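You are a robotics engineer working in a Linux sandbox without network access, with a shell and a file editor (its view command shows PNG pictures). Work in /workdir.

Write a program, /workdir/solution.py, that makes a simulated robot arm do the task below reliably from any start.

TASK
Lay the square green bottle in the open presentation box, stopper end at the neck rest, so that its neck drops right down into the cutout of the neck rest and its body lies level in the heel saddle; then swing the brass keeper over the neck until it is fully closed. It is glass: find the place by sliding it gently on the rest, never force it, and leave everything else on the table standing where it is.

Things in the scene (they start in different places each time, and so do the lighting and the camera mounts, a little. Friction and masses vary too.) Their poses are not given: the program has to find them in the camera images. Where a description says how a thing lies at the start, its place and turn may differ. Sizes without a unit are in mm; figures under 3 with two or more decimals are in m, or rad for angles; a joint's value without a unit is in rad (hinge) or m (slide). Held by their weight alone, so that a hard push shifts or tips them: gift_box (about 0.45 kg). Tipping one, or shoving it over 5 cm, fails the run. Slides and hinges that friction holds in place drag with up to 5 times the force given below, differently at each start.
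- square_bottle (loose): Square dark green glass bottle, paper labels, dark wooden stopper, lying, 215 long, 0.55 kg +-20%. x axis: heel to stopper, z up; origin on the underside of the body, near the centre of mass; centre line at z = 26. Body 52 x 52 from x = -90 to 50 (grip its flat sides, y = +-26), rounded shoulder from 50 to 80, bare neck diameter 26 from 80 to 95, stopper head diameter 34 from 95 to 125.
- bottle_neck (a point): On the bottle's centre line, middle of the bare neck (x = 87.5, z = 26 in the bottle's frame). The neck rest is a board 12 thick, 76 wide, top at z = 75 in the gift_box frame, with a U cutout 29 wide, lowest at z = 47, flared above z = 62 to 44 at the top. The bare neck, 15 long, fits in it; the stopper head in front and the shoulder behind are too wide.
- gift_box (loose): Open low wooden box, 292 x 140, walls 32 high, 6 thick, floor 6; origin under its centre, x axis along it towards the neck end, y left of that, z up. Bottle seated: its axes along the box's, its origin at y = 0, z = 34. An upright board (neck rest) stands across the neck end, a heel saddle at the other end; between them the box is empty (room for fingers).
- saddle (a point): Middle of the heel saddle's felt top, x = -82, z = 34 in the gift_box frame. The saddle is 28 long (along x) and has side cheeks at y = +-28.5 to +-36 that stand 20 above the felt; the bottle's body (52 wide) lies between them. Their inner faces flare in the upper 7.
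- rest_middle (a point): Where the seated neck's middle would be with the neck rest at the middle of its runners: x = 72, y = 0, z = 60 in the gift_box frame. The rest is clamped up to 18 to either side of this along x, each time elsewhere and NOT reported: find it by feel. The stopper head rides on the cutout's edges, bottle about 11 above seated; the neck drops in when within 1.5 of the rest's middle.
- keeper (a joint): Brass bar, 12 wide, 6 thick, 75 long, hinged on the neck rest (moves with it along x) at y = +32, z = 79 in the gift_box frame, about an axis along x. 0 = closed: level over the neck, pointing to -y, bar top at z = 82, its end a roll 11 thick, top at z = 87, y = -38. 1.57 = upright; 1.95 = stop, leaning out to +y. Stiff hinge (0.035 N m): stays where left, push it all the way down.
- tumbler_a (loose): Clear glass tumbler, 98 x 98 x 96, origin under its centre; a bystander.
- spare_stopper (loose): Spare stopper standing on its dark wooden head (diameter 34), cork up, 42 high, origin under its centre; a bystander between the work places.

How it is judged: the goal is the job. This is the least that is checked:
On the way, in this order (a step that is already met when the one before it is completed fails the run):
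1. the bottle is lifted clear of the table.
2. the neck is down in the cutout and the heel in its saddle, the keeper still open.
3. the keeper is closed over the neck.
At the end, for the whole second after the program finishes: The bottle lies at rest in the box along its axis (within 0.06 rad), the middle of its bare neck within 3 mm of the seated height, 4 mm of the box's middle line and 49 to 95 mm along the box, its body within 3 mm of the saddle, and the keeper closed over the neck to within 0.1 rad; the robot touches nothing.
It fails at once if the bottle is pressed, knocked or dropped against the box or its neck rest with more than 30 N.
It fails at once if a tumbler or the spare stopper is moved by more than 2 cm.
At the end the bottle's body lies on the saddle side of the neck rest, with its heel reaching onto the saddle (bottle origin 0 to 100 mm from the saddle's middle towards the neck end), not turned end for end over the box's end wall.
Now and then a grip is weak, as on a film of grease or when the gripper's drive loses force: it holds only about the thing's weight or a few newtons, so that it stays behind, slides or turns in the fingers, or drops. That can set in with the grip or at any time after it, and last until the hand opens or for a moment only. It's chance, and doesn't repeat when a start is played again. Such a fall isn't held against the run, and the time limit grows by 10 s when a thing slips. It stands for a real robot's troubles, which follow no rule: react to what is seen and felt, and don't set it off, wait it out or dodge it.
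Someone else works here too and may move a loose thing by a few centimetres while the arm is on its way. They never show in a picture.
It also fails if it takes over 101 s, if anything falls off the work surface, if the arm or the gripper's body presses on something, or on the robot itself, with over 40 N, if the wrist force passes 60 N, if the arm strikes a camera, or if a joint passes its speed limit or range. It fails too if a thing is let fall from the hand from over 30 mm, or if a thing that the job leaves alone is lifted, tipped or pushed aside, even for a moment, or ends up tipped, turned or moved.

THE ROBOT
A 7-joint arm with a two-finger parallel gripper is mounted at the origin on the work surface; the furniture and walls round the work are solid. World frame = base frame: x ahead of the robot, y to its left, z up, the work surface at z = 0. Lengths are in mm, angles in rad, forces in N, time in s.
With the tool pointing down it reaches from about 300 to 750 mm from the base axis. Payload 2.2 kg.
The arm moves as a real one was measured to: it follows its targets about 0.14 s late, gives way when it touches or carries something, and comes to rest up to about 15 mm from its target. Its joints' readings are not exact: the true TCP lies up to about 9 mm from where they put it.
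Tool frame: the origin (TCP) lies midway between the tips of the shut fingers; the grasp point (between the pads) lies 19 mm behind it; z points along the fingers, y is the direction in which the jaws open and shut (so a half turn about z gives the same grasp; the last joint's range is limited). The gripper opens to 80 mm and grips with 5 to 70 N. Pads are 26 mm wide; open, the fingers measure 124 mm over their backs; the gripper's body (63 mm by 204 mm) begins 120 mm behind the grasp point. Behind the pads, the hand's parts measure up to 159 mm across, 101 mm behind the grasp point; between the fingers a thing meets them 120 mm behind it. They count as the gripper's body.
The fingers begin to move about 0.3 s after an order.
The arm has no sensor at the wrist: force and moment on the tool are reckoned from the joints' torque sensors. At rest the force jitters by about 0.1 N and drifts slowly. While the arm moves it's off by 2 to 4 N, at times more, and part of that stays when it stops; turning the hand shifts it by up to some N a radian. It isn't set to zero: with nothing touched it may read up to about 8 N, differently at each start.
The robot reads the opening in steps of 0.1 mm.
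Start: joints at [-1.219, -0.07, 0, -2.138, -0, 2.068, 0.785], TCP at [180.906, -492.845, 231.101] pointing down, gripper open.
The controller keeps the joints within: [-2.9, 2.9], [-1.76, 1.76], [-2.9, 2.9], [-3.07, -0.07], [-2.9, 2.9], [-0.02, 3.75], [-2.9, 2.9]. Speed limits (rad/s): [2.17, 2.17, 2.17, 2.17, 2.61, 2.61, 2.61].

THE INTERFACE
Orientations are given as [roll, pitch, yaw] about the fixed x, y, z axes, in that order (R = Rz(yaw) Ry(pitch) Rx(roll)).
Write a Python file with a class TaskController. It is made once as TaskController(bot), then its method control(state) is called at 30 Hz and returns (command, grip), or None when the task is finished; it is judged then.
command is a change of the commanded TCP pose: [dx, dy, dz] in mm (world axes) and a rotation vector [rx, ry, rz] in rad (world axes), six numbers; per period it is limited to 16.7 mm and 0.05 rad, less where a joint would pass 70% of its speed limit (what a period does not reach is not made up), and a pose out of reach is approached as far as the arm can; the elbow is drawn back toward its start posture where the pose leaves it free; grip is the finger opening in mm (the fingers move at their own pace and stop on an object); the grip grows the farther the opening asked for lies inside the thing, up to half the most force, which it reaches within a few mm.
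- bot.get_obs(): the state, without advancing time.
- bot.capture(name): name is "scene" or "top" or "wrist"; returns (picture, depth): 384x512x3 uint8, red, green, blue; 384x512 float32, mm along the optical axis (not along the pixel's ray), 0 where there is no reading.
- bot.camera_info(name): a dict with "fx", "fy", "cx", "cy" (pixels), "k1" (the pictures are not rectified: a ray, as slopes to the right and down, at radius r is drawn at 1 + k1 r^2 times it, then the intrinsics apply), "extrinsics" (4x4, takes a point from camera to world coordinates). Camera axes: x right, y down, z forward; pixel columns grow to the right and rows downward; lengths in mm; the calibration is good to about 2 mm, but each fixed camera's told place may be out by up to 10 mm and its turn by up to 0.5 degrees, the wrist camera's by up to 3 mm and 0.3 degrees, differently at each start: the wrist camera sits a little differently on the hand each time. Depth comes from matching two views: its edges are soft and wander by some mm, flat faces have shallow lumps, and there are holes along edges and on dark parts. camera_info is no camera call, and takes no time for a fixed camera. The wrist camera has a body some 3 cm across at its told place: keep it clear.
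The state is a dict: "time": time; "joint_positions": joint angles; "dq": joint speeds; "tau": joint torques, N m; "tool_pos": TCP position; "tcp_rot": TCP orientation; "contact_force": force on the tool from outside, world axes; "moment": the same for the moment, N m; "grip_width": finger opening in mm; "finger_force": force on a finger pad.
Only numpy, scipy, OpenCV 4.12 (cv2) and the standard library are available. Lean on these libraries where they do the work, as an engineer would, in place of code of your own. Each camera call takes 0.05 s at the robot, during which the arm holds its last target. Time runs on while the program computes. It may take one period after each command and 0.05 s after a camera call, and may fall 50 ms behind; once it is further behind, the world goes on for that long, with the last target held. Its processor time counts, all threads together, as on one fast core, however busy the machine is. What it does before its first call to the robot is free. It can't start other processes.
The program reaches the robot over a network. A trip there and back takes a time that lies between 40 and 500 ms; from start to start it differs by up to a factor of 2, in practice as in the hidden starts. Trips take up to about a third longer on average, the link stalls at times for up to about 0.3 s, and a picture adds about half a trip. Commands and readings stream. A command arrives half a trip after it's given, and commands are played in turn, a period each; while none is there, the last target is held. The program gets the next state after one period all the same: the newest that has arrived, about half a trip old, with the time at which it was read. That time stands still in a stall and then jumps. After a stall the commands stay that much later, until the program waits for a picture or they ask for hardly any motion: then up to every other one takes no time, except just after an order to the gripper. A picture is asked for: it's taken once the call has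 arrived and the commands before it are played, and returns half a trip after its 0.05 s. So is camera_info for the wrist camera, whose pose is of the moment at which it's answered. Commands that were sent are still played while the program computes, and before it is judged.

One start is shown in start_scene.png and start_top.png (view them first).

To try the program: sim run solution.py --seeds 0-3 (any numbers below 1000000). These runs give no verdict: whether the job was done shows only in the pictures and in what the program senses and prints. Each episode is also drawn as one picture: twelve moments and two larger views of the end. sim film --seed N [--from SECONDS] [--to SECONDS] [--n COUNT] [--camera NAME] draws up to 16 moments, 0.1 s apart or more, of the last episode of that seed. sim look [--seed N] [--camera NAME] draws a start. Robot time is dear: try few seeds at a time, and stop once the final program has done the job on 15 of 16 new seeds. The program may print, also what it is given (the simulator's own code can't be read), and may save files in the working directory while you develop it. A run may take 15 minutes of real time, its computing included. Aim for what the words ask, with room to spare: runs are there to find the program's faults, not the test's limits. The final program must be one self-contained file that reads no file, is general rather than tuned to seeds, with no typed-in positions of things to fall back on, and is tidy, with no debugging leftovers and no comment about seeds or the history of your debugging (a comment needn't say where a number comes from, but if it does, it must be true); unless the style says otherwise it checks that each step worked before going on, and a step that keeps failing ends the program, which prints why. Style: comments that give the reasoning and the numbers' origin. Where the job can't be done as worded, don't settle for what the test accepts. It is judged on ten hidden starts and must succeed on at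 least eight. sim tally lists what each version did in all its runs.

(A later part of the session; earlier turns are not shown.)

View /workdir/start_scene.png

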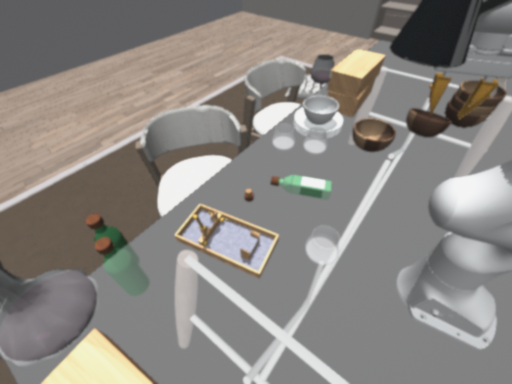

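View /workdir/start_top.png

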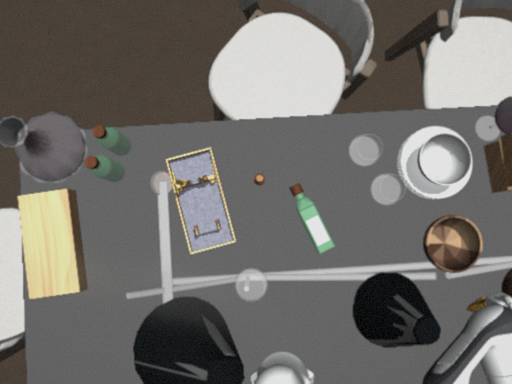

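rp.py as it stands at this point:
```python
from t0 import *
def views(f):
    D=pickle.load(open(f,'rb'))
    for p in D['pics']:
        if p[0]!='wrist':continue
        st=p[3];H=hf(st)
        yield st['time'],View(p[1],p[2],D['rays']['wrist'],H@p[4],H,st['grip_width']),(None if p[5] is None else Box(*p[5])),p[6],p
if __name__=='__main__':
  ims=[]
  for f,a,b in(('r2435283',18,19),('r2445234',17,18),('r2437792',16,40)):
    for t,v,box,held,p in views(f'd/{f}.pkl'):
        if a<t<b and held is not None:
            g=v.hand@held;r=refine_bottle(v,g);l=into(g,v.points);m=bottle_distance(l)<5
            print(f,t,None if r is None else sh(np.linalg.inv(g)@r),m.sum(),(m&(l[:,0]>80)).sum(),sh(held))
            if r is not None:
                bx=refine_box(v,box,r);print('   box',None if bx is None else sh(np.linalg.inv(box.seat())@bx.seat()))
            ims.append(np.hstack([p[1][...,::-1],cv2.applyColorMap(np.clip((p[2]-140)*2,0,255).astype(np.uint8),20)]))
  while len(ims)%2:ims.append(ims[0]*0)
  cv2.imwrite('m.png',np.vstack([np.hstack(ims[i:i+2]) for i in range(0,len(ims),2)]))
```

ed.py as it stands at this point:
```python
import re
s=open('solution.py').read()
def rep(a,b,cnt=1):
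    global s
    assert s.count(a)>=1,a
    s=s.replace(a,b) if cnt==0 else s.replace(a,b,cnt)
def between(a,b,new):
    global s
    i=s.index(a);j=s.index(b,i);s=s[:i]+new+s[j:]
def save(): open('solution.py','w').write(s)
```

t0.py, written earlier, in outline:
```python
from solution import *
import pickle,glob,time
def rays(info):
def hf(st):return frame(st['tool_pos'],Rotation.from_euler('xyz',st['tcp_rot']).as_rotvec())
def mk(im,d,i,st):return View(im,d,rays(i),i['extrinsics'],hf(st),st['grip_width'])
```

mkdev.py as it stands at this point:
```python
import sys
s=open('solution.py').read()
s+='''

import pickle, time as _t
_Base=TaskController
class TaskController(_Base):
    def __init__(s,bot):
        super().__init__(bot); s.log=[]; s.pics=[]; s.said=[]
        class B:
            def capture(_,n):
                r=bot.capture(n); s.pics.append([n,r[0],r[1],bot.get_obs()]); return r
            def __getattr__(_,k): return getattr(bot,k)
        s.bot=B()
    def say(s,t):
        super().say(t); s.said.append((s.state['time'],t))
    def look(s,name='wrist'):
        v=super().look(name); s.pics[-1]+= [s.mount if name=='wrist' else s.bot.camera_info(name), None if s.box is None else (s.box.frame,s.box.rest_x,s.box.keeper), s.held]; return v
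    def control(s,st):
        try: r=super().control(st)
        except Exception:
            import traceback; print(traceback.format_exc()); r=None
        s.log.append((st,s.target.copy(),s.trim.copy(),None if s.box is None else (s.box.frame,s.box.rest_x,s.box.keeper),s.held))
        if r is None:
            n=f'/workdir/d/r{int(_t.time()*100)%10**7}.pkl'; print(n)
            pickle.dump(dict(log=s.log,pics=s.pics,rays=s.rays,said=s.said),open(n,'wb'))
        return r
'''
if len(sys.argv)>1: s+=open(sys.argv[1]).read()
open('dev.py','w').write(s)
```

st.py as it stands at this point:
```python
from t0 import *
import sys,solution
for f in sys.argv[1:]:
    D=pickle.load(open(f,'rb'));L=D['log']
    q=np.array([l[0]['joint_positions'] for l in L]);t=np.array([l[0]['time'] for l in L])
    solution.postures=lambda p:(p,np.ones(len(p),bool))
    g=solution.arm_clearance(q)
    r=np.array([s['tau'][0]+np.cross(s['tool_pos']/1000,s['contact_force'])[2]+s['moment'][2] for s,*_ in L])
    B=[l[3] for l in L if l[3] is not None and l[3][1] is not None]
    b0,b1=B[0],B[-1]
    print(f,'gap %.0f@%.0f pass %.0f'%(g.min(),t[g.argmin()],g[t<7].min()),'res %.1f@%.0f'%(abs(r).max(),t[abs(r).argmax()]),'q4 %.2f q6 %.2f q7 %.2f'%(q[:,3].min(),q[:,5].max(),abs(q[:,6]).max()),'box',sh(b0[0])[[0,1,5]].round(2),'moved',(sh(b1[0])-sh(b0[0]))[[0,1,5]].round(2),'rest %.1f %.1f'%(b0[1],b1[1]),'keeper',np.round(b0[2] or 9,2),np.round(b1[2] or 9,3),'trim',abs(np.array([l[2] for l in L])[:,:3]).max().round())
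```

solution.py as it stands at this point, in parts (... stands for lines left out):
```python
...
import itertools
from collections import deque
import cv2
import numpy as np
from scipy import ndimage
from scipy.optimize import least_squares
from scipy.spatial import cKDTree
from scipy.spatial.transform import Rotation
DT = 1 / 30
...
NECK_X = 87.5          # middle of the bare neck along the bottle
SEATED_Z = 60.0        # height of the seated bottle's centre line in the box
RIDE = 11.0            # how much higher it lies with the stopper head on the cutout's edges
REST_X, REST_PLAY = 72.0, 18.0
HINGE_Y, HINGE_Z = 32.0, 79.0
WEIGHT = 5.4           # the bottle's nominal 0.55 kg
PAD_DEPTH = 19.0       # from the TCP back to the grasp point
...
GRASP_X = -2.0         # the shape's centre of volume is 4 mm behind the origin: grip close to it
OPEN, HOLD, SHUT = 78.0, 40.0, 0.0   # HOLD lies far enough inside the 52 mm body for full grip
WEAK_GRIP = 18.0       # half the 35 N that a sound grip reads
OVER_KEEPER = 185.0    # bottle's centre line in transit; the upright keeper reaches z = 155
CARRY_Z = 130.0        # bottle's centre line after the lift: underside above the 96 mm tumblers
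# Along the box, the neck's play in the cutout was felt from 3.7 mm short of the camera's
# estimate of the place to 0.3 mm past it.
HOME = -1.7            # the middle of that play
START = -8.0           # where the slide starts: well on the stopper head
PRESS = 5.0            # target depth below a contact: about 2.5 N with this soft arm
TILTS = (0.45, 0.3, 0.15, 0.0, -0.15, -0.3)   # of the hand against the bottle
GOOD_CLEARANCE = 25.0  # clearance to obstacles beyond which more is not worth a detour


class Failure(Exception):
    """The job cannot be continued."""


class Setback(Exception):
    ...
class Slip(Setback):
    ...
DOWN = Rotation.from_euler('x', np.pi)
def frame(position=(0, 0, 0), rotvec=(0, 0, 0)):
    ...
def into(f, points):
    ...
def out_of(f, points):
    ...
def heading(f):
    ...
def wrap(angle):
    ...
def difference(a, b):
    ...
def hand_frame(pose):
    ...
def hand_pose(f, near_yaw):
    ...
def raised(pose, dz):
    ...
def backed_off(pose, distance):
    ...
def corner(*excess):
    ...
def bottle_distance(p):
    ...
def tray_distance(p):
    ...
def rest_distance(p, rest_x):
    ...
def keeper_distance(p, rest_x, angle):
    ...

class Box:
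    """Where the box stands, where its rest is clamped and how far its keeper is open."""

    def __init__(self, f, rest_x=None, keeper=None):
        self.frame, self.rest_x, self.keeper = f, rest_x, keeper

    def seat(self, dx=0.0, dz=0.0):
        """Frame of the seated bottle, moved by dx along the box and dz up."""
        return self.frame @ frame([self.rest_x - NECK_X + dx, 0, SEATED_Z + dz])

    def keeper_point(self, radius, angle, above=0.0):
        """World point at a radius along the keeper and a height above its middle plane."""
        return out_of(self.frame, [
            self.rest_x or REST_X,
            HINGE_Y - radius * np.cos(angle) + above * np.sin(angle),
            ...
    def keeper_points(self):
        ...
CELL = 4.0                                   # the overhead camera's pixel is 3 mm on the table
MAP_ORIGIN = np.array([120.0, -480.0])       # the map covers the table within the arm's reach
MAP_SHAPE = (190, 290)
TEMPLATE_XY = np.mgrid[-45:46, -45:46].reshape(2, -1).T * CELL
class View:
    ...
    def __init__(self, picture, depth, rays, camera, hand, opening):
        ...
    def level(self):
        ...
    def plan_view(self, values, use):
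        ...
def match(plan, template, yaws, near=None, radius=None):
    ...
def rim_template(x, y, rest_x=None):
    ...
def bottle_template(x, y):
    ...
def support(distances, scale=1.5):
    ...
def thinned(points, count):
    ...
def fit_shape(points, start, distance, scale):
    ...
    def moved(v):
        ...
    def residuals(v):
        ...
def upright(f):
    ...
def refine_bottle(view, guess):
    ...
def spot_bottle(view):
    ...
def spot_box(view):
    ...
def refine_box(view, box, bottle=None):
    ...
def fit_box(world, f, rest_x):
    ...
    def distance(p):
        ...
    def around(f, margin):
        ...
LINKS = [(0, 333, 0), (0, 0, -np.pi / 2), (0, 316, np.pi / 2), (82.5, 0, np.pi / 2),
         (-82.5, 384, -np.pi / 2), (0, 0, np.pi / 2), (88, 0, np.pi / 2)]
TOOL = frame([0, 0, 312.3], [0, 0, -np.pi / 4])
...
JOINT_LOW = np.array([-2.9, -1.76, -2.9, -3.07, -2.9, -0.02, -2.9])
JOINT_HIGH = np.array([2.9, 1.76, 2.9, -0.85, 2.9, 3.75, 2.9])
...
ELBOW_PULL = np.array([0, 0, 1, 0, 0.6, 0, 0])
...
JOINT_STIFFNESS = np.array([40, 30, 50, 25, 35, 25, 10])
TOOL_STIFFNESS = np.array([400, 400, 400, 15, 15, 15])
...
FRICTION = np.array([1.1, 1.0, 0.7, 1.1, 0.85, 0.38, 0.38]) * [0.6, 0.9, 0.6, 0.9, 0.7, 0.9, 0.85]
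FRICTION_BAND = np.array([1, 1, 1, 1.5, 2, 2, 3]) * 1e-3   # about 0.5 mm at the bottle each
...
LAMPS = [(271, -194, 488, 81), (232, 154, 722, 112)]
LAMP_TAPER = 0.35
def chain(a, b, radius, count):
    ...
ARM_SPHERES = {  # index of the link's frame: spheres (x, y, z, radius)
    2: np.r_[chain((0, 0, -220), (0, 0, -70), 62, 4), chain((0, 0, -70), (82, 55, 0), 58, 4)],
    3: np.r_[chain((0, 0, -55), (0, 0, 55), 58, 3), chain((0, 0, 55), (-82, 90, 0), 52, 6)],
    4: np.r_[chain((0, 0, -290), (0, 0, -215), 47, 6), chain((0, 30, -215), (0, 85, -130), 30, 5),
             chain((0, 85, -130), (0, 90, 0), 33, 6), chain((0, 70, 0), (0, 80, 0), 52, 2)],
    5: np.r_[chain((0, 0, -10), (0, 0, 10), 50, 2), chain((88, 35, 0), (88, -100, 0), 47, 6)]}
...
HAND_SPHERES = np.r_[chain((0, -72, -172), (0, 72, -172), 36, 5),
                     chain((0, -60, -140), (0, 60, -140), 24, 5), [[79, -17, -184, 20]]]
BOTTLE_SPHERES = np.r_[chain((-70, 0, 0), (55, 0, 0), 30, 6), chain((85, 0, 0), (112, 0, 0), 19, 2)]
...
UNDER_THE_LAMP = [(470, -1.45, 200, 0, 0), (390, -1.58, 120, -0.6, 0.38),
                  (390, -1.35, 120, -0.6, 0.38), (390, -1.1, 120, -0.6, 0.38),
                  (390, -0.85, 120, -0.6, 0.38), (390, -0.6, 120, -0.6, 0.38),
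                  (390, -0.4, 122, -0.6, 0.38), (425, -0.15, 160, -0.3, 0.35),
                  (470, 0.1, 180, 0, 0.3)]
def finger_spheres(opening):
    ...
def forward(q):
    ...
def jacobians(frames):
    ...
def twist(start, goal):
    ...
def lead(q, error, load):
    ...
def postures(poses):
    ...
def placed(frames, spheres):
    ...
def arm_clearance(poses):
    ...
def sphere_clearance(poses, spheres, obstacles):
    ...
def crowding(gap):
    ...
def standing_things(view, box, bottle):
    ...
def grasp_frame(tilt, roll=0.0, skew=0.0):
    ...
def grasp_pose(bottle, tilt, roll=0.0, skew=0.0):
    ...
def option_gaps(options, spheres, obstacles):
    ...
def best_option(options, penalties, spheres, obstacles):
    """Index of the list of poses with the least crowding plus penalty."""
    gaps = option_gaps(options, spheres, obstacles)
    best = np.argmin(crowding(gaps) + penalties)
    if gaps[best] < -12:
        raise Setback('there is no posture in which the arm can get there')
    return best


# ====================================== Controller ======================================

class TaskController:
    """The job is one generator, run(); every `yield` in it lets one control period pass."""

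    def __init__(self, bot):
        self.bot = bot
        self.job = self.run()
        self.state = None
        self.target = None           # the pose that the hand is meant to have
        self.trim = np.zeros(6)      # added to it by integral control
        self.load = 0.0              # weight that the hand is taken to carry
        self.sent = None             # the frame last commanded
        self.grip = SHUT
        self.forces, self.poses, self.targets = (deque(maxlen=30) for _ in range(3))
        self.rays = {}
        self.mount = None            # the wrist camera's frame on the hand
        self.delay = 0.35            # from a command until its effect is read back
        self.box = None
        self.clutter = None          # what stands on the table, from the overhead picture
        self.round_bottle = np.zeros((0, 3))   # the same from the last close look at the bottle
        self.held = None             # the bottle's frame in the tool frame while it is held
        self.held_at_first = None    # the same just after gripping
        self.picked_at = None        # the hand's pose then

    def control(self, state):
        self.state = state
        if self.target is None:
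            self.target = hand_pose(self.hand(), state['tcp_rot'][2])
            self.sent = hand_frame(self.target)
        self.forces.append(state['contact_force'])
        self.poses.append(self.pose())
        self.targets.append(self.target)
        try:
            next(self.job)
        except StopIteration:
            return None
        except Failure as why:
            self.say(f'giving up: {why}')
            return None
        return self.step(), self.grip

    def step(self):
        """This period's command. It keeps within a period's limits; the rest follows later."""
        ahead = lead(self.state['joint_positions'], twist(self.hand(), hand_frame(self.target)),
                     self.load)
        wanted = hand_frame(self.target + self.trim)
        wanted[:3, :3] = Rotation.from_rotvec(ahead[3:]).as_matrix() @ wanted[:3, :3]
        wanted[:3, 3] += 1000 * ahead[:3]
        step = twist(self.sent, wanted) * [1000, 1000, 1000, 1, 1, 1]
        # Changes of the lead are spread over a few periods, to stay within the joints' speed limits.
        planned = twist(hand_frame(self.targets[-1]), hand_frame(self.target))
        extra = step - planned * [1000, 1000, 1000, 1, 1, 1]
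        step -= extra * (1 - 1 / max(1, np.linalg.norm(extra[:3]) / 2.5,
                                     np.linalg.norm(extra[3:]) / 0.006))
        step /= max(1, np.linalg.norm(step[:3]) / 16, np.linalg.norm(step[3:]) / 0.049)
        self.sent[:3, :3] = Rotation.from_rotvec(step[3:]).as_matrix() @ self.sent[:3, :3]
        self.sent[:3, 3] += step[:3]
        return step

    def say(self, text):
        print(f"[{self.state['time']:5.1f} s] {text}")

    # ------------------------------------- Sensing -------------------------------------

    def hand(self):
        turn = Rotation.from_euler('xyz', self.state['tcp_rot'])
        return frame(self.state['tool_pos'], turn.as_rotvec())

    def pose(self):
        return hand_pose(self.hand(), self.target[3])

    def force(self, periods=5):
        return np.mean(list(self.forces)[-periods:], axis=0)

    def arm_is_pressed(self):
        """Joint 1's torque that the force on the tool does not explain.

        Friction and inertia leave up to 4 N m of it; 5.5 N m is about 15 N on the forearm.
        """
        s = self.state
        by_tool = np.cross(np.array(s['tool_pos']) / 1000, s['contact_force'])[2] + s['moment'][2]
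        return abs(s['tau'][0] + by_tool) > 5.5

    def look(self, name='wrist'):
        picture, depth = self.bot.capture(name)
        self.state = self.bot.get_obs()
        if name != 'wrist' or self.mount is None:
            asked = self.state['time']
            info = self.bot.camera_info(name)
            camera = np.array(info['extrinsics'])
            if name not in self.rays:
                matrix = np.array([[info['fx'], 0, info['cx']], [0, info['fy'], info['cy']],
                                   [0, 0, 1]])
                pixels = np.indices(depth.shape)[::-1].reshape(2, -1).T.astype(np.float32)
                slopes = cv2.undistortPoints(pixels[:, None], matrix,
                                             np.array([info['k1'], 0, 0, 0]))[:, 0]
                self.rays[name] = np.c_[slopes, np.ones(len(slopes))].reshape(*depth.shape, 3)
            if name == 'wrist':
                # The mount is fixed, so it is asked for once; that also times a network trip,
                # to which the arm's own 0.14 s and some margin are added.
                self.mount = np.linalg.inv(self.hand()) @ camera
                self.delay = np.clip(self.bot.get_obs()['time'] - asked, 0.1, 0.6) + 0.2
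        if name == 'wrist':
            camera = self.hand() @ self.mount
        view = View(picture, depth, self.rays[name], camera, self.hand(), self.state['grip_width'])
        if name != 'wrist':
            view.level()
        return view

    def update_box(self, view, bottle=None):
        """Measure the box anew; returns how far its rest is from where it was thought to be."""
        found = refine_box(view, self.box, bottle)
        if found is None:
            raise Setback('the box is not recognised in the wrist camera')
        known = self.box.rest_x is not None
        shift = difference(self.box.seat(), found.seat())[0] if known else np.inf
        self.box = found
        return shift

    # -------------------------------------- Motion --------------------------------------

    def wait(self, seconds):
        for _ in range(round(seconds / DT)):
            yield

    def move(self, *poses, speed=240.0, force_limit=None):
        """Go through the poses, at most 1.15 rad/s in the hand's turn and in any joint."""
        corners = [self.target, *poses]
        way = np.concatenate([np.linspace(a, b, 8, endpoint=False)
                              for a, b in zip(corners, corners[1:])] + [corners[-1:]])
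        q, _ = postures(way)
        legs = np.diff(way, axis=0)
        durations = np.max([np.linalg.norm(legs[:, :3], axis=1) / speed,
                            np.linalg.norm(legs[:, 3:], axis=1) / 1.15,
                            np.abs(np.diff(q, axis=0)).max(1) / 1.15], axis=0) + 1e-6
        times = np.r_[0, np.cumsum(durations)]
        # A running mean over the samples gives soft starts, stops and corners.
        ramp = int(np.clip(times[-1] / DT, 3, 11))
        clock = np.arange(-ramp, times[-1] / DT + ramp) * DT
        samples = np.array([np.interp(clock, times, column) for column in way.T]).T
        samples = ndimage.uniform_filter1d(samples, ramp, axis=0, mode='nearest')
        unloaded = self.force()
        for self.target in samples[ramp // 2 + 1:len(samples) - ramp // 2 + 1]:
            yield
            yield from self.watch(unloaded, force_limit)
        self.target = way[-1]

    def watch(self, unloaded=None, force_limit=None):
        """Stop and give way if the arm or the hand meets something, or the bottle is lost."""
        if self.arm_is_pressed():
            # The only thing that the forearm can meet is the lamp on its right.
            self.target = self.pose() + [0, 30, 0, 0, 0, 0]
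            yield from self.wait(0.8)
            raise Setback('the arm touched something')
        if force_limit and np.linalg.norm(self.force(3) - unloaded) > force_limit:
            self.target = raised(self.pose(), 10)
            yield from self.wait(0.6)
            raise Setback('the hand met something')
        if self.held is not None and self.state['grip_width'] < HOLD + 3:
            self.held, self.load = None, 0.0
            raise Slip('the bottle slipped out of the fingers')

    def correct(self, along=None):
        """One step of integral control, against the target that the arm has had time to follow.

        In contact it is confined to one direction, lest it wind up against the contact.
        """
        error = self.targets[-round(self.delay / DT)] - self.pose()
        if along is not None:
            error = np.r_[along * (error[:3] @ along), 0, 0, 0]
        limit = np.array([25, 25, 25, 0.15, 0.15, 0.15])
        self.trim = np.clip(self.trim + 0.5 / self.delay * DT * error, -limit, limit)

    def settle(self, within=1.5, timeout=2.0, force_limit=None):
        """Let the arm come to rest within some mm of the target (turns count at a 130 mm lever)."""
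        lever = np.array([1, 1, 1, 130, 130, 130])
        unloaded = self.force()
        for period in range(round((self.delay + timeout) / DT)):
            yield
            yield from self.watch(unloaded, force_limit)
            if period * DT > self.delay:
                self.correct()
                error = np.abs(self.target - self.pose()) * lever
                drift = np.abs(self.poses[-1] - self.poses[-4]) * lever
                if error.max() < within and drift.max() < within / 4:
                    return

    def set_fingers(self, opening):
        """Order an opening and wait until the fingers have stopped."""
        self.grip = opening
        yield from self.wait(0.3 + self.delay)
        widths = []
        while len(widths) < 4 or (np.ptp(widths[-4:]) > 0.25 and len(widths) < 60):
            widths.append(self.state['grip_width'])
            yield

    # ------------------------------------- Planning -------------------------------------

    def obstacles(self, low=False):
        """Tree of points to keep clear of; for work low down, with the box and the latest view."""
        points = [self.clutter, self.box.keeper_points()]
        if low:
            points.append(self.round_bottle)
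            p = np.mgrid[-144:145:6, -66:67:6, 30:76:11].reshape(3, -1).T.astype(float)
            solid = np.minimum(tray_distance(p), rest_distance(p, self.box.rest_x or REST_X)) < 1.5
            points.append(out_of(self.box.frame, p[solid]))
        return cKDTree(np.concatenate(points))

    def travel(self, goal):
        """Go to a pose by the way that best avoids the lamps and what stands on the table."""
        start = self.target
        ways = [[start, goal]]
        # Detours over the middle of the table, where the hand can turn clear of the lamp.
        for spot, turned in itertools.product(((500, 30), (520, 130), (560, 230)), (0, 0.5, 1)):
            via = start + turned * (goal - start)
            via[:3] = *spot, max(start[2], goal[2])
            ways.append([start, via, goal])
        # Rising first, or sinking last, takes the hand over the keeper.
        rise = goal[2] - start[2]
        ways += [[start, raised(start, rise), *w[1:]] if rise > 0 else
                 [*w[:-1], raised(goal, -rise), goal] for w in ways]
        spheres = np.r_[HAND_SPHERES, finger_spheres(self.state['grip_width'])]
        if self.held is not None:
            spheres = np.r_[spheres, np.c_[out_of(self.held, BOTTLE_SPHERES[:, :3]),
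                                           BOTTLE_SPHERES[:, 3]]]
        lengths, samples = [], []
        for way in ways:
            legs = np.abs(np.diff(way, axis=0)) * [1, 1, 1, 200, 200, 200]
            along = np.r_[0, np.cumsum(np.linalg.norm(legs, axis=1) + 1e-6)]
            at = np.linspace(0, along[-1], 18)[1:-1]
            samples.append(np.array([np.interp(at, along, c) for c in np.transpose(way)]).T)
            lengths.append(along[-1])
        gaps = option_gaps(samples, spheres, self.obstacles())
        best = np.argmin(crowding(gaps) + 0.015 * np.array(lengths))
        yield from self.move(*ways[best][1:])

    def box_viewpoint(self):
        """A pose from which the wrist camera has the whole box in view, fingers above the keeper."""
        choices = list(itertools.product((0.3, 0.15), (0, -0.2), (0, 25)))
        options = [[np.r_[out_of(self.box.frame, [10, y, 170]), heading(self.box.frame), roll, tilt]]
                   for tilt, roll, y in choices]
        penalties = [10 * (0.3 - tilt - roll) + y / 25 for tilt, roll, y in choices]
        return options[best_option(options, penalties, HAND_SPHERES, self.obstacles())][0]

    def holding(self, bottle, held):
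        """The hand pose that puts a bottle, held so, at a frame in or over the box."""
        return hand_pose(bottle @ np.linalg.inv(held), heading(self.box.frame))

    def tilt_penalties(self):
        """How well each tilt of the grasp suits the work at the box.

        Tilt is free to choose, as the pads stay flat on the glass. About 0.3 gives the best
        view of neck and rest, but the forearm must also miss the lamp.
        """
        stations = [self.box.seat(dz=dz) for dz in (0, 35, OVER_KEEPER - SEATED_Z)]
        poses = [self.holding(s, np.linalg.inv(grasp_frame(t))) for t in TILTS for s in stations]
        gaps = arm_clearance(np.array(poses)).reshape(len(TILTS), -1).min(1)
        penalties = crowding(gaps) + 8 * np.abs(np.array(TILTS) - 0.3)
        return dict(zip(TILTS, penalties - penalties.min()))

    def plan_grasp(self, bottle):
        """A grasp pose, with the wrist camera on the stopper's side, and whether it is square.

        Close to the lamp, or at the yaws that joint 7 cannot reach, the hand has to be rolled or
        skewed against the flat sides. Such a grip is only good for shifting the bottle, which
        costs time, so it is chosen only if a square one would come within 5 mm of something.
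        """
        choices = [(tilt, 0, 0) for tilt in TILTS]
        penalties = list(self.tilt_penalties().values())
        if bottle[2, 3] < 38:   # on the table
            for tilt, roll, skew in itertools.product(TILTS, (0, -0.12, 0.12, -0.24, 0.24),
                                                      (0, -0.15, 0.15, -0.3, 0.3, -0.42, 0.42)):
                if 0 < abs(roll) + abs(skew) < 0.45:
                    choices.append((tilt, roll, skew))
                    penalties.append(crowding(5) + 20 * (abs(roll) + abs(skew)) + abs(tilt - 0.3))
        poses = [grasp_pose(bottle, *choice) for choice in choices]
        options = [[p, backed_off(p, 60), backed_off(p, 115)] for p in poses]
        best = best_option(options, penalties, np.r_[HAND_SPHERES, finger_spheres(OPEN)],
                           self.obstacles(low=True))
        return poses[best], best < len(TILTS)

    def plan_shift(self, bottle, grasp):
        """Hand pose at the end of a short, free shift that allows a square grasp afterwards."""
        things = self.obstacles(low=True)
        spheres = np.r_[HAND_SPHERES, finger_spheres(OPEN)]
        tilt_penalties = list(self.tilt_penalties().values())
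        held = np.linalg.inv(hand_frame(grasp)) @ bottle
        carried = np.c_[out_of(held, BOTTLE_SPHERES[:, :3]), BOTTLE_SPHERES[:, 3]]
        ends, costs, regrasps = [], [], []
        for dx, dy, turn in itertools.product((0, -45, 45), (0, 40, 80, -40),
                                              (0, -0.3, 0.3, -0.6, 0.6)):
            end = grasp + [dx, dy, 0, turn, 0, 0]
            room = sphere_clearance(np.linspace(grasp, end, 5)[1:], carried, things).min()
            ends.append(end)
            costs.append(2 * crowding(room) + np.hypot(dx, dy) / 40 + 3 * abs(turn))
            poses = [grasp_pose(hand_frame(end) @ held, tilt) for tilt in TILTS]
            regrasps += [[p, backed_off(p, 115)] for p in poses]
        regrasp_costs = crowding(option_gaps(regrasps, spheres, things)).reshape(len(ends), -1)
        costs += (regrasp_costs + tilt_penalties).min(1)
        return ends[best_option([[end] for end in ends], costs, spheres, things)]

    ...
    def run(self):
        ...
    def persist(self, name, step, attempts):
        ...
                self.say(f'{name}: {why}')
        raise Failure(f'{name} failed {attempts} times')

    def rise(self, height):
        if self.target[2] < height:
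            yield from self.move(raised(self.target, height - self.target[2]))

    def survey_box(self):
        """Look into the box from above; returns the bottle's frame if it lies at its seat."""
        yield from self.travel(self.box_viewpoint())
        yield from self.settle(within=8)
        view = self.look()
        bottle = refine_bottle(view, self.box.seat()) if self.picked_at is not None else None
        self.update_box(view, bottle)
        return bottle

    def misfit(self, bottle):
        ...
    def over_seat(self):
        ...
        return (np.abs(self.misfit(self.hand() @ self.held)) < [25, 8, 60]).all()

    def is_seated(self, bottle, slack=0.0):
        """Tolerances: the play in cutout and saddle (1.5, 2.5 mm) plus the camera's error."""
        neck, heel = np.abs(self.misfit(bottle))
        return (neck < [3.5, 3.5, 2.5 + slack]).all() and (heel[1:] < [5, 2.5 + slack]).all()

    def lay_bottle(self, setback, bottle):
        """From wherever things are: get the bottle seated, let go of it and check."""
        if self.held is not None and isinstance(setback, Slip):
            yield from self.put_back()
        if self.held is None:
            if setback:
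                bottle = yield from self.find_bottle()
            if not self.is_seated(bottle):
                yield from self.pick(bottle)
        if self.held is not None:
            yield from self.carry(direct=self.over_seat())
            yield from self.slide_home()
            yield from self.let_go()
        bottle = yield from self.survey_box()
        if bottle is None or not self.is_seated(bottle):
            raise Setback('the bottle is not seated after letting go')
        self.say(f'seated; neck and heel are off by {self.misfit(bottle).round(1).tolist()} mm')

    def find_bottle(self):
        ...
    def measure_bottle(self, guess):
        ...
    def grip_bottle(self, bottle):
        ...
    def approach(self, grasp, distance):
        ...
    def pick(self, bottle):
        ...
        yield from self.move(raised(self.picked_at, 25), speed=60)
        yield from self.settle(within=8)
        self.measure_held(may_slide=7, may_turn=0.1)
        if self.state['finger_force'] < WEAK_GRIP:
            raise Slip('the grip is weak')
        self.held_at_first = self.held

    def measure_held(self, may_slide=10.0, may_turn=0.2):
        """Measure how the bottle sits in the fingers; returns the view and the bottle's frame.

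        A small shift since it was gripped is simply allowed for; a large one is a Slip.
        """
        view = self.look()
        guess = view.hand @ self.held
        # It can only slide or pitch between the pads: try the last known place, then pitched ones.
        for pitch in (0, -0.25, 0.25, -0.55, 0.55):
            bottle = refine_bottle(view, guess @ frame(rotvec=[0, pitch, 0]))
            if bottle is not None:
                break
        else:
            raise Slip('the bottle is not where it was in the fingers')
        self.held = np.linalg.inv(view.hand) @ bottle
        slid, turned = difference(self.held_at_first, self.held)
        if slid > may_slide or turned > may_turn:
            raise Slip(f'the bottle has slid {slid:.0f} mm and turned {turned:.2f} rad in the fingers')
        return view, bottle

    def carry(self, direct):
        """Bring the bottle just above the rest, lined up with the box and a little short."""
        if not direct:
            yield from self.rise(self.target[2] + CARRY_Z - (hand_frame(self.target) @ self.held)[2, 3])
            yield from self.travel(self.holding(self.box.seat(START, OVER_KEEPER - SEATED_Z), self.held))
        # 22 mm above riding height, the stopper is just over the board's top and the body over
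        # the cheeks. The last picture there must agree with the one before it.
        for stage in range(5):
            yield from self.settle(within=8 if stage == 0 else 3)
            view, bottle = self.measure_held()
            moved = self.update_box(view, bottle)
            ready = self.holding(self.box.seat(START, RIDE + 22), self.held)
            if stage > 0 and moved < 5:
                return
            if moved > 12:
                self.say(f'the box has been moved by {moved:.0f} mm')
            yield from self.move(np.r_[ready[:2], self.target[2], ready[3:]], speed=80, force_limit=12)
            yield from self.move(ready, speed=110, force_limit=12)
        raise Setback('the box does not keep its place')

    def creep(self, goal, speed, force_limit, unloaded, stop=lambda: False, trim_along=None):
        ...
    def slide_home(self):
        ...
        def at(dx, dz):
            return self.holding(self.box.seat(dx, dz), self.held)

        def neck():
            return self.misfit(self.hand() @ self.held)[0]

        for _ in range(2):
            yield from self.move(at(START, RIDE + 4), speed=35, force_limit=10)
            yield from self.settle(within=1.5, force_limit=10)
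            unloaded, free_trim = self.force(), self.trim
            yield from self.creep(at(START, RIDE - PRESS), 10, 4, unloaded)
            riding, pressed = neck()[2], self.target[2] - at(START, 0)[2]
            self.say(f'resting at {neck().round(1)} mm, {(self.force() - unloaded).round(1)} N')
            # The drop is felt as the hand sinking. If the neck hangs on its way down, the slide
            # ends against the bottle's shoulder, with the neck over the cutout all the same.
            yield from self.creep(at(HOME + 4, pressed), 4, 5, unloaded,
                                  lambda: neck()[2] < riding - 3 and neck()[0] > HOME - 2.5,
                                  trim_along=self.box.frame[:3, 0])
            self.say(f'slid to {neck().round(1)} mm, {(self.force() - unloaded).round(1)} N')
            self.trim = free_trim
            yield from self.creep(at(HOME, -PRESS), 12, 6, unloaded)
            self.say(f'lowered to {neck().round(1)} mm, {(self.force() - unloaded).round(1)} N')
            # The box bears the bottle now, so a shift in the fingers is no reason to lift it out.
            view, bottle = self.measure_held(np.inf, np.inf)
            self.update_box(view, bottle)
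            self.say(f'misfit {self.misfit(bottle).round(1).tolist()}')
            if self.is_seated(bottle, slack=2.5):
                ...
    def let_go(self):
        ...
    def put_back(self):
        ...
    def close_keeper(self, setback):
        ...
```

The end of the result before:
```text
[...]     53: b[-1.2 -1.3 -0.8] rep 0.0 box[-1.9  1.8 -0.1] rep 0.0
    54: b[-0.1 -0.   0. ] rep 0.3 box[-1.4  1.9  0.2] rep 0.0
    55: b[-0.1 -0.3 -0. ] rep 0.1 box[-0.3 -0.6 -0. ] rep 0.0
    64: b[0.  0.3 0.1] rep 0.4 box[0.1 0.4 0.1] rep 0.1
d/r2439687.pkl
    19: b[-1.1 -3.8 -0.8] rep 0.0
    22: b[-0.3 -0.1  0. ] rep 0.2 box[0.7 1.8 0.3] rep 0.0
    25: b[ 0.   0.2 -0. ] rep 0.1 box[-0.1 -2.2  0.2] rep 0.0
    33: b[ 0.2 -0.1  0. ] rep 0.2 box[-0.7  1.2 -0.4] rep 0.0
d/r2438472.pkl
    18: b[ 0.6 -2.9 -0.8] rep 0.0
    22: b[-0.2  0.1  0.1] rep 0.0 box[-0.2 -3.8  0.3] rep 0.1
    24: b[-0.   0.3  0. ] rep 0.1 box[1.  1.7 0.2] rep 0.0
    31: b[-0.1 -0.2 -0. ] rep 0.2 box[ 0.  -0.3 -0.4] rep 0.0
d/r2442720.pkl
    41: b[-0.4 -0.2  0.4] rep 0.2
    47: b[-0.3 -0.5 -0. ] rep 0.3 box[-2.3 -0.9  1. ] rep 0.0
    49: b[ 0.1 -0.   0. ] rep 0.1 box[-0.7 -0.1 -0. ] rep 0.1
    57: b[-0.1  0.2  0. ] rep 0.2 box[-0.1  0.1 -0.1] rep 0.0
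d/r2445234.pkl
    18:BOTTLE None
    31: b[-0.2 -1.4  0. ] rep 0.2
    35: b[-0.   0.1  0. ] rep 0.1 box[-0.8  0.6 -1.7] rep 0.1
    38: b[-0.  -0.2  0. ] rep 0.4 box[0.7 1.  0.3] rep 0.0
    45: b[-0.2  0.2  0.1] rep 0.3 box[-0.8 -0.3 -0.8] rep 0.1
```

```bash
cd /workdir; cat > rp3.py <<'E'
from rp import *
for f in('r2435283','r2445234'):
  for t,v,box,held,p in views(f'd/{f}.pkl'):
    if 17<t<19:
        g=v.hand@held;near=v.points[np.linalg.norm(v.points-g[:3,3],axis=1)<150];F=g
        for band,scale in((14,3),(5,1)):
            l=into(F,near);pts=thinned(near[(bottle_distance(l)<band)&(l[:,2]>-5)],2500)
            F=fit_shape(pts,F,bottle_distance,scale);l=into(F,pts);d=bottle_distance(l)
            print(len(pts),sh(np.linalg.inv(g)@F),(abs(d)<2.5).mean(),np.percentile(d,[5,25,50,75,95]),[int(support(bottle_distance(l-[s,0,0]))) for s in range(-14,15,2)])
        print(np.histogram(l[abs(d)>2.5,0],np.arange(-100,130,20))[0])
E
python3 rp3.py
```

```text
2836 [ 6.936 -1.803 22.963 -0.003  0.007 -0.002] 0.9975317348377997 [-1.143 -0.491 -0.033  0.455  1.337] [2384, 2424, 2460, 2488, 2509, 2528, 2541, 2548, 2546, 2532, 2509, 2484, 2459, 2435, 2412]
170 [ 6.955 -3.127 28.531 -0.007  0.01  -0.027] 1.0 [-0.461 -0.225  0.028  0.233  0.407] [166, 166, 166, 166, 166, 166, 166, 166, 166, 166, 166, 166, 166, 166, 166]
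[0 0 0 0 0 0 0 0 0 0 0]
2675 [ 9.191 -0.775 25.398 -0.006  0.009  0.003] 0.9297196261682243 [-1.373 -0.659 -0.111  0.617  3.19 ] [2029, 2060, 2086, 2105, 2123, 2139, 2150, 2154, 2148, 2135, 2117, 2096, 2076, 2052, 2029]
27 [ 9.189 -2.391 25.399 -0.001  0.009 -0.001] 1.0 [-0.262 -0.194 -0.072  0.224  0.268] [26, 26, 26, 26, 26, 26, 26, 26, 26, 26, 26, 26, 26, 26, 26]
[0 0 0 0 0 0 0 0 0 0 0]
```

```bash
cd /workdir; cat > e6.py <<'E'
from ed import *
between("    def set_fingers(","    # ------------------------------------- Planning",'''    def set_fingers(self, opening):
        """Order an opening; wait until it is reached or the fingers have come to rest on something."""
        self.grip = opening
        widths = {}   # by the time of reading, as readings repeat while the link stalls
        for period in range(round((2.2 + self.delay) / DT)):
            yield
            widths[self.state['time']] = width = self.state['grip_width']
            resting = len(widths) > 4 and np.ptp(list(widths.values())[-4:]) < 0.25
            if abs(width - opening) < 1.5 or (resting and opening < width and self.state['finger_force'] > 2):
                return

''')
between('''        """Tolerances: the play''',"    def lay_bottle",'''        """The heights decide: out of the cutout or on a cheek, the bottle lies 9 mm or more too high.

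        The other limits are the play in cutout and saddle plus the camera's error.
        """
        neck, heel = np.abs(self.misfit(bottle) - [HOME, 0, 0])
        return (neck < [4.5, 3.5, 2.5 + slack]).all() and (heel[1:] < [5, 2.5 + slack]).all()

''')
rep("    def measure_held(self, may_slide=10.0, may_turn=0.2):","    def measure_held(self, may_slide, may_turn):")
rep('''            view, bottle = self.measure_held()
''','''            # The seat is now the nearest safe place, so even a fair shift is allowed for.
            view, bottle = self.measure_held(may_slide=20, may_turn=0.3)
''')
rep("yield from self.creep(at(START, RIDE - PRESS), 10, 4, unloaded)","yield from self.creep(at(START, RIDE - 2 - PRESS), 10, 4, unloaded)")
rep("neck()[2] < riding - 3 and","neck()[2] < riding - 2.5 and")
save()
E
python3 e6.py; cat > an18.py <<'E'
from t0 import *
T=(-.3,-.15,0,.15,.3,.45,.6,.75);print(T)
for y in(-140,-180):
 for x in(460,520,580,630):
  for yaw in(-.25,0,.25):
    b=Box(frame([x,y,0],[0,0,yaw]),72)
    P=np.array([hand_pose(b.seat(dx,dz)@grasp_frame(t),yaw) for t in T for dx,dz in((0,0),(-8,35),(-8,125))])
    g=arm_clearance(P).reshape(-1,3);print(x,y,'%5.2f'%yaw,g[:,:2].min(1).astype(int).clip(-99),'hover',g[:,2].astype(int).clip(-99))
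E
python3 an18.py; for s in $(seq 100 159); do sim look --seed $s --camera top; done | awk '{print $2}' > l.txt; python3 -c "
import cv2,numpy as np
im=[cv2.imread(f.strip())[100:290,220:400] for f in open('l.txt')]
cv2.imwrite('m.png',np.vstack([np.hstack(im[i:i+10]) for i in range(0,60,10)]))"
```

View /workdir/m.png

```text
(-0.3, -0.15, 0, 0.15, 0.3, 0.45, 0.6, 0.75)
460 -140 -0.25 [ -4  -2   5  15  26  10 -99 -99] hover [ 26   5 -21 -22 -15 -28 -99 -99]
460 -140  0.00 [  3   0   2  12  28  39 -34 -49] hover [ 32   7 -25 -26 -38 -42 -17 -99]
460 -140  0.25 [ 10   1   0   7  18  20 -31 -55] hover [ 39   7 -27 -28 -48 -42 -17 -34]
520 -140 -0.25 [  1   5   1   2   4   1   0 -99] hover [28 29 24  1  4  0 -2 22]
520 -140  0.00 [  8   7   0  -2   4  -3 -51 -99] hover [ 35  31  21  -4  -1 -30 -17  12]
520 -140  0.25 [ 16   9  -3  -7  -3   2  -6 -44] hover [ 41  32  20  -9  -8 -39 -17 -15]
580 -140 -0.25 [-17   1  14   6   1   0   3 -99] hover [18 36 33 36 30 37 27 32]
580 -140  0.00 [-11   4  11   0  -6 -28 -60 -99] hover [24 38 30 30 23 22 -4 12]
580 -140  0.25 [ -4   7  10  -5 -14 -19 -21 -35] hover [31 39 27 22 19 18 -9 12]
630 -140 -0.25 [-44 -17   0  11  10   8  11 -99] hover [-13  19  41  36  34  33  25  38]
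630 -140  0.00 [-37 -15   0   4   0 -18 -57 -75] hover [-8 21 38 29 25 29 34 25]
630 -140  0.25 [-27 -12  -2  -2  -9 -26 -84 -47] hover [ 0 23 35 22 15 16 21 20]
460 -180 -0.25 [-24 -26 -17  -5   8  28 -41 -99] hover [  4  -5 -38 -26 -40 -42 -17 -99]
460 -180  0.00 [-17 -24 -20  -9   4  11 -45 -53] hover [ 11  -4 -40 -29 -54 -42 -17 -23]
460 -180  0.25 [-10 -22 -23 -16  -7  -7 -45 -64] hover [ 18  -5 -41 -31 -50 -42 -36 -55]
520 -180 -0.25 [-17 -14 -20 -20 -16 -28 -33 -99] hover [  9   8  12 -12  -3 -25 -17  12]
520 -180  0.00 [ -9 -12 -23 -25 -19 -18 -52 -99] hover [ 16  10  11 -17  -6 -42 -17  -8]
520 -180  0.25 [ -1 -10 -25 -31 -29 -27 -35 -57] hover [ 21  11  10 -18 -14 -36 -17 -31]
580 -180 -0.25 [-33 -16  -4 -14 -20 -29 -34 -99] hover [ 0 18 13 16 18 28  4  7]
580 -180  0.00 [-25 -13  -6 -20 -28 -48 -74 -59] hover [  7  19   9   8  13  13 -12  12]
580 -180  0.25 [-17 -10  -8 -25 -37 -44 -50 -63] hover [15 21  6  0  3  8 -4  7]
630 -180 -0.25 [-60 -31 -16  -7  -9 -17 -24 -99] hover [-27   3  23  16  14  15  17  -3]
630 -180  0.00 [-52 -28 -18 -14 -20 -39 -86 -78] hover [-22   5  20   9   5   8  20  19]
630 -180  0.25 [-43 -25 -20 -21 -28 -45 -87 -99] hover [-13   7  17   2  -5  -6  -3  -6]
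```

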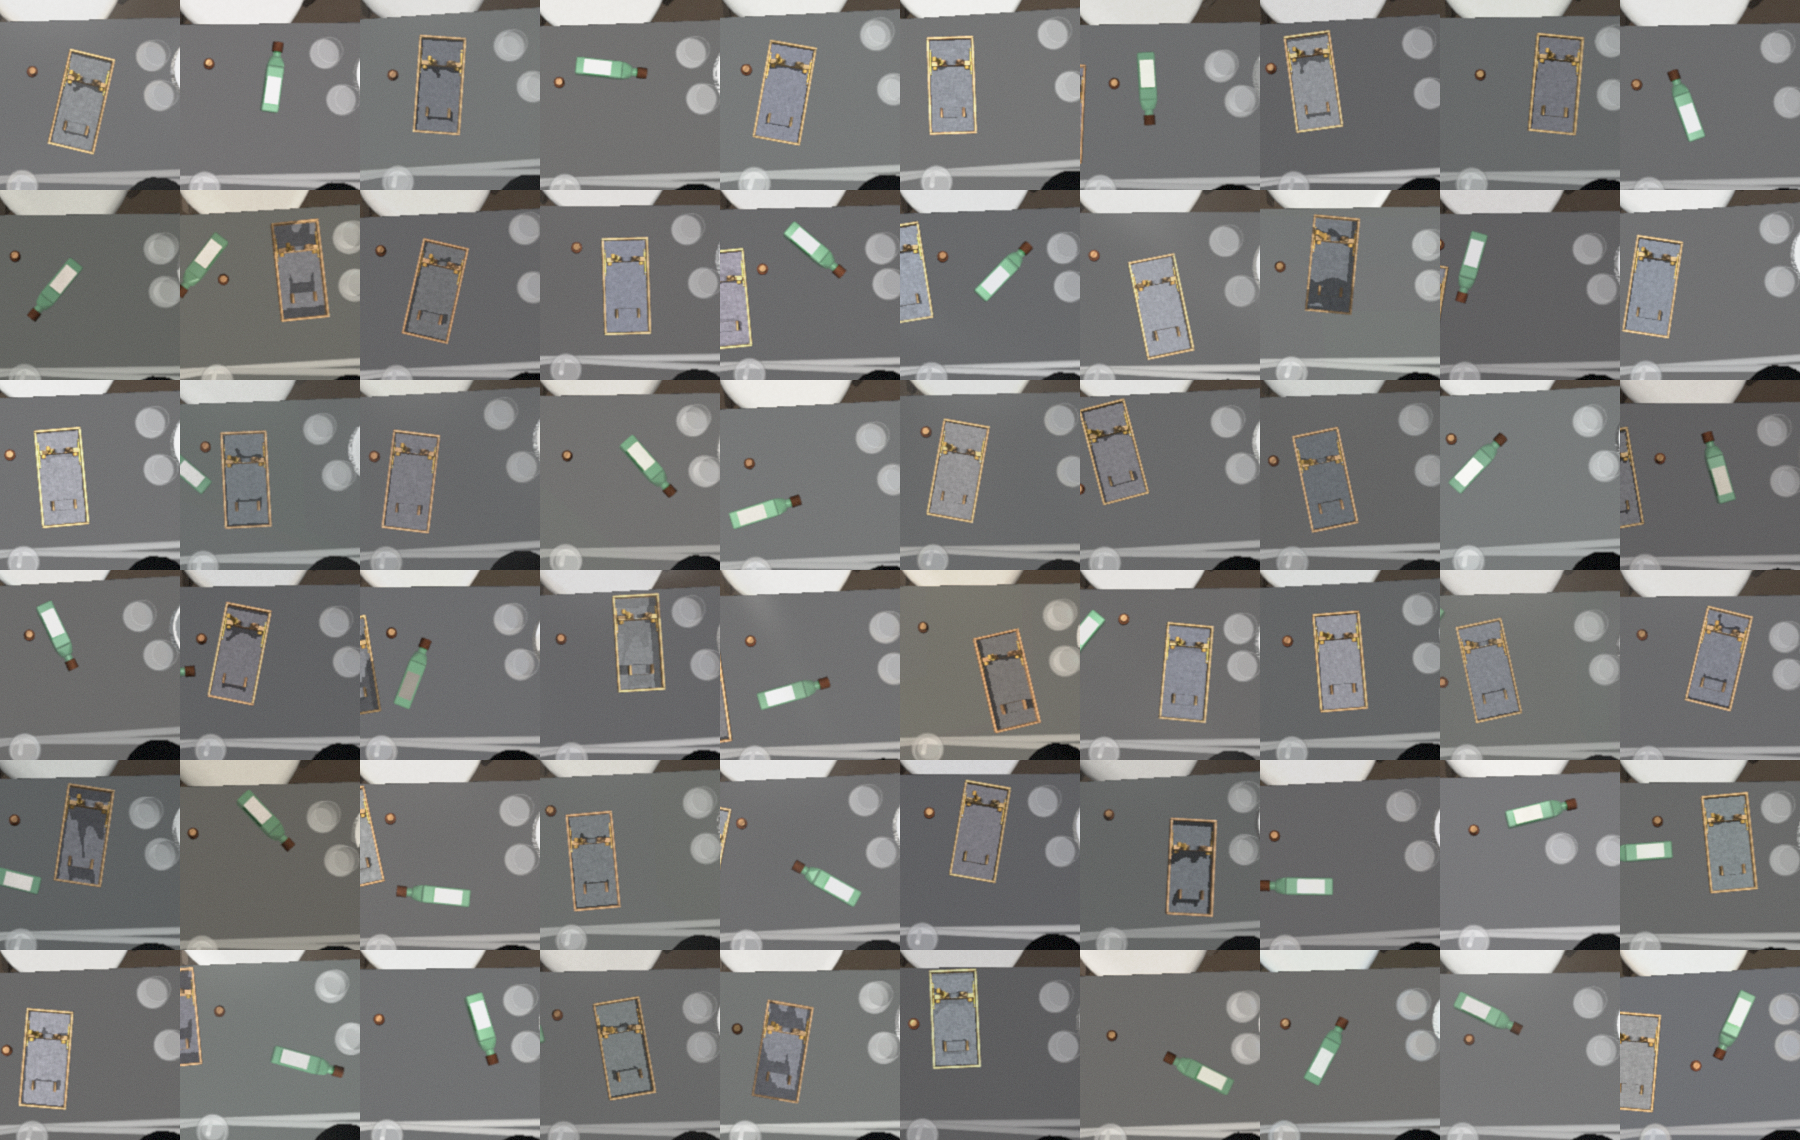

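```bash
cd /workdir; cat > e7.py <<'E'
from ed import *
rep('''    def seat(self, dx=0.0, dz=0.0):
        """Frame of the seated bottle, moved by dx along the box and dz up."""
        return self.frame @ frame([self.rest_x - NECK_X + dx, 0, SEATED_Z + dz])
''','''    def seat(self, dx=0.0, dz=0.0, lean=0.0):
        """Frame of the seated bottle, moved by dx along the box and dz up, rolled by lean."""
        return self.frame @ frame([self.rest_x - NECK_X + dx, 0, SEATED_Z + dz], [lean, 0, 0])
''')
between("    def tilt_penalties(","    def plan_grasp",'''    def best_lean(self, held, heights, leans):
        """The least roll that keeps the forearm off the lamp over the seat, and its cost."""
        poses = [self.holding(self.box.seat(dx, dz, lean), held)
                 for lean in leans for dz in heights for dx in (START, 0)]
        gaps = arm_clearance(np.array(poses)).reshape(len(leans), -1).min(1)
        costs = crowding(gaps + 10) + 50 * np.abs(leans)
        return leans[np.argmin(costs)], costs.min()

    def tilt_penalties(self):
        """How well each of TILTS suits the work at the box.

        Tilt is free to choose, as the pads stay flat on the glass. About 0.3 gives the best
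        view of neck and rest, but the forearm must also miss the lamp.
        """
        penalties = 8 * np.abs(np.array(TILTS) - 0.3)
        for k, tilt in enumerate(TILTS):
            held = np.linalg.inv(grasp_frame(tilt))
            penalties[k] += (self.best_lean(held, (0, RIDE + 22), SEAT_LEANS)[1]
                             + self.best_lean(held, (OVER_KEEPER - SEATED_Z,), HOVER_LEANS)[1] / 2)
        return penalties - penalties.min()

''')
rep("penalties = list(self.tilt_penalties().values())\n        if bottle","penalties = list(self.tilt_penalties())\n        if bottle")
rep("        tilt_penalties = list(self.tilt_penalties().values())\n","")
rep("(regrasp_costs + tilt_penalties)","(regrasp_costs + self.tilt_penalties())")
rep("options = [[p, backed_off(p, 60), backed_off(p, 115)] for p in poses]","options = [[p, raised(p, 25), backed_off(p, 60), backed_off(p, 115)] for p in poses]")
rep("GOOD_CLEARANCE =",'''# Rolling hand and bottle away from the lamp gains room for the forearm. At 0.12 rad the body
# still fits between the saddle's cheeks, and it settles flat by 3 mm when let go.
SEAT_LEANS = (0, -0.06, -0.12)
HOVER_LEANS = (0, -0.12, -0.25)
GOOD_CLEARANCE =''')
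rep("product((0.3, 0.15), (0, -0.2), (0, 25))","product((0.3, 0.15), (0, -0.15, -0.3), (0, 25, 50))")
between("    def rise(","    def survey_box","")
rep('''    def travel(''','''    def hand_spheres(self):
        spheres = [HAND_SPHERES, finger_spheres(self.state['grip_width'])]
        if self.held is not None:
            spheres.append(np.c_[out_of(self.held, BOTTLE_SPHERES[:, :3]), BOTTLE_SPHERES[:, 3]])
        return np.concatenate(spheres)

    def rise(self, height):
        """Go up to a height, slanting away from the lamp if it is in the way."""
        if self.target[2] < height:
            slants = np.array([(0, 0), (0, 35), (35, 35), (0, 70)])
            ends = [self.target + [*slant, height - self.target[2], 0, 0, 0] for slant in slants]
            gaps = option_gaps([np.linspace(self.target, end, 5)[1:] for end in ends],
                               self.hand_spheres(), self.obstacles(low=True))
            yield from self.move(ends[np.argmin(crowding(gaps) + np.hypot(*slants.T) / 10)])

    def travel(''')
between("        spheres = np.r_[HAND_SPHERES, finger_spheres(self.state['grip_width'])]\n        if self.held","        lengths, samples","")
rep("option_gaps(samples, spheres, self.obstacles())","option_gaps(samples, self.hand_spheres(), self.obstacles())")
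rep('''            yield from self.travel(self.holding(self.box.seat(START, OVER_KEEPER - SEATED_Z), self.held))
''','''            height = OVER_KEEPER - SEATED_Z
            lean, _ = self.best_lean(self.held, (height,), HOVER_LEANS)
            yield from self.travel(self.holding(self.box.seat(START, height, lean), self.held))
''')
rep('''            ready = self.holding(self.box.seat(START, RIDE + 22), self.held)
            if stage > 0 and moved < 5:
                return
''','''            if stage > 0 and moved < 5:
                return
''')
rep('''            yield from self.move(np.r_[ready[:2], self.target[2], ready[3:]], speed=80, force_limit=12)
''','''            self.lean, _ = self.best_lean(self.held, (0, RIDE + 22), SEAT_LEANS)
            ready = self.holding(self.box.seat(START, RIDE + 22, self.lean), self.held)
            # Line up first, as the stopper goes down only 12 mm from the upright keeper.
            dz = max(self.misfit(bottle)[0, 2], RIDE + 22)
            above = self.holding(self.box.seat(START, dz, self.best_lean(self.held, (dz,), HOVER_LEANS)[0]), self.held)
            yield from self.move(above, speed=80, force_limit=12)
''')
rep("return self.holding(self.box.seat(dx, dz), self.held)","return self.holding(self.box.seat(dx, dz, self.lean), self.held)")
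rep("if self.is_seated(bottle, slack=2.5):","if self.is_seated(bottle, slack=2.5 + 15 * abs(self.lean)):")
rep("        self.picked_at = None ","        self.lean = 0.0              # the bottle's roll while it is laid in\n        self.picked_at = None ")
save()
E
python3 e7.py; python3 mkdev.py; time sim run dev.py --seeds 108,111,133,135,146 > o.txt; cut -c1-220 o.txt | grep -v drawn; python3 st.py $(grep -o 'd/r.*pkl' o.txt)
```

```text
seed 108: ran (51.03 s, 1.81 s of it while the program computed)
  peaks (forces smoothed over 0.04 s; joint_speed as a share of its limit): {'wrist_N': 9.41, 'joint_speed': 0.44}; upsets: ['square_bottle was moved 27 mm at 10.6 s']
  printed:
    [ 18.7 s] gripped at 50.3 mm with 35 N
    [ 32.9 s] resting at [-6.1  0.5  8.2] mm, [-0.7 -0.9  0.7] N
    [ 34.6 s] slid to [-2.4 -0.4  5.3] mm, [ 0.2 -0.2 -1.5] N
    [ 35.8 s] lowered to [-0.7 -0.3  2.5] mm, [-2.9 -0.8  4.2] N
    [ 36.1 s] misfit [[-0.6, -1.2, 1.0], [-0.6, -0.8, 3.7]]
    [ 39.5 s] seated; neck and heel are off by [[-0.3, -0.7, 0.2], [-0.3, -3.4, 0.6]] mm
    [ 46.9 s] keeper pressed with [-1.8  1.9  8.1] N
    [ 49.4 s] done: the bottle is seated and the keeper closed
    /workdir/d/r2480968.pkl
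seed 111: ran (45.63 s, 1.83 s of it while the program computed)
  peaks (forces smoothed over 0.04 s; joint_speed as a share of its limit): {'wrist_N': 8.46, 'joint_speed': 0.45}
  printed:
    [ 16.6 s] gripped at 50.4 mm with 35 N
    [ 28.6 s] resting at [-7.8 -2.2  8.7] mm, [-0.9 -0.8  1.6] N
    [ 29.9 s] slid to [-3.   0.3  6.2] mm, [-0.8  0.8  0.3] N
    [ 31.1 s] lowered to [-1.9 -1.3  2.7] mm, [-1.3 -1.   5.4] N
    [ 31.3 s] misfit [[-1.0, 1.4, 1.5], [-1.0, 0.0, 3.6]]
    [ 34.9 s] seated; neck and heel are off by [[-0.3, -0.6, 0.0], [-0.3, -2.5, 0.3]] mm
    [ 41.7 s] keeper pressed with [-1.2  0.5  6.3] N
    [ 44.1 s] done: the bottle is seated and the keeper closed
    /workdir/d/r2479697.pkl
seed 133: ran (47.75 s, 1.82 s of it while the program computed)
  peaks (forces smoothed over 0.04 s; joint_speed as a share of its limit): {'wrist_N': 9.64, 'joint_speed': 0.46}; upsets: ['square_bottle was moved 21 mm at 9.6 s']
  printed:
    [ 18.0 s] gripped at 50.3 mm with 35 N
    [ 30.2 s] resting at [-6.6  1.   8.5] mm, [-1.  -1.6  1. ] N
    [ 31.8 s] slid to [-2.1  1.9  5.8] mm, [-1.1 -2.7 -1.3] N
    [ 33.0 s] lowered to [-0.7  1.5  0.5] mm, [-1.  -2.3  2.7] N
    [ 33.2 s] misfit [[-0.2, 0.5, 0.0], [-0.2, -0.1, 0.7]]
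    [ 36.3 s] seated; neck and heel are off by [[0.1, 0.4, 0.1], [0.1, 1.7, 0.5]] mm
    [ 43.4 s] keeper pressed with [-5.1  3.   7.8] N
    [ 46.2 s] done: the bottle is seated and the keeper closed
    /workdir/d/r2481129.pkl
seed 135: ran (45.45 s, 1.8 s of it while the program computed)
  peaks (forces smoothed over 0.04 s; joint_speed as a share of its limit): {'wrist_N': 9.76, 'joint_speed': 0.46}
  printed:
    [ 17.0 s] gripped at 50.3 mm with 35 N
    [ 28.3 s] resting at [-7.6 -1.   8.3] mm, [-2.1 -1.2  2. ] N
    [ 29.8 s] slid to [-1.   0.7  5.2] mm, [-0.8 -0.8 -1. ] N
    [ 30.9 s] lowered to [-1.8 -1.1  0.5] mm, [-1.4 -0.2  3.2] N
    [ 31.2 s] misfit [[-1.2, -0.0, -0.2], [-1.2, -0.8, 0.4]]
    [ 34.7 s] seated; neck and heel are off by [[-0.6, 0.1, -0.2], [-0.6, 0.3, 0.3]] mm
    [ 41.5 s] keeper pressed with [-2.4  1.6  8.1] N
    [ 43.9 s] done: the bottle is seated and the keeper closed
    /workdir/d/r2479439.pkl
seed 146: stopped at 30.15 s: the arm or the gripper's body pressed on something with over 40 N (arm wrist1 on chandelier_1_c3) (30.15 s, 1.38 s of it while the program computed)
  peaks (forces smoothed over 0.04 s; joint_speed as a share of its limit): {'wrist_N': 6.66, 'joint_speed': 0.58}
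  printed:
    [ 16.8 s] gripped at 50.3 mm with 35 N
5 run
d/r2480968.pkl gap 16@33 pass 27 res 2.9@1 q4 -2.92 q6 2.67 q7 2.73 box [ 576.68 -163.13   -0.08] moved [-2.57 -2.63 -0.  ] rest 76.0 76.0 keeper 1.78 0.005 trim 6.0
d/r2479697.pkl gap 13@32 pass 27 res 3.0@43 q4 -2.92 q6 2.67 q7 1.81 box [ 596.52 -174.88    0.09] moved [-1.59 -1.33 -0.01] rest 60.5 60.5 keeper 1.73 0.005 trim 7.0
d/r2481129.pkl gap 15@33 pass 27 res 3.2@45 q4 -2.92 q6 2.77 q7 1.84 box [ 623.   -132.33    0.03] moved [-2.75  0.35  0.  ] rest 75.0 75.0 keeper 1.85 0.005 trim 5.0
d/r2479439.pkl gap 10@31 pass 20 res 2.8@1 q4 -2.92 q6 2.82 q7 1.81 box [ 485.84 -155.92    0.25] moved [-0.13  1.02 -0.01] rest 74.5 74.5 keeper 1.79 0.005 trim 6.0

real	1m27.861s
user	0m0.021s
sys	0m0.010s
```

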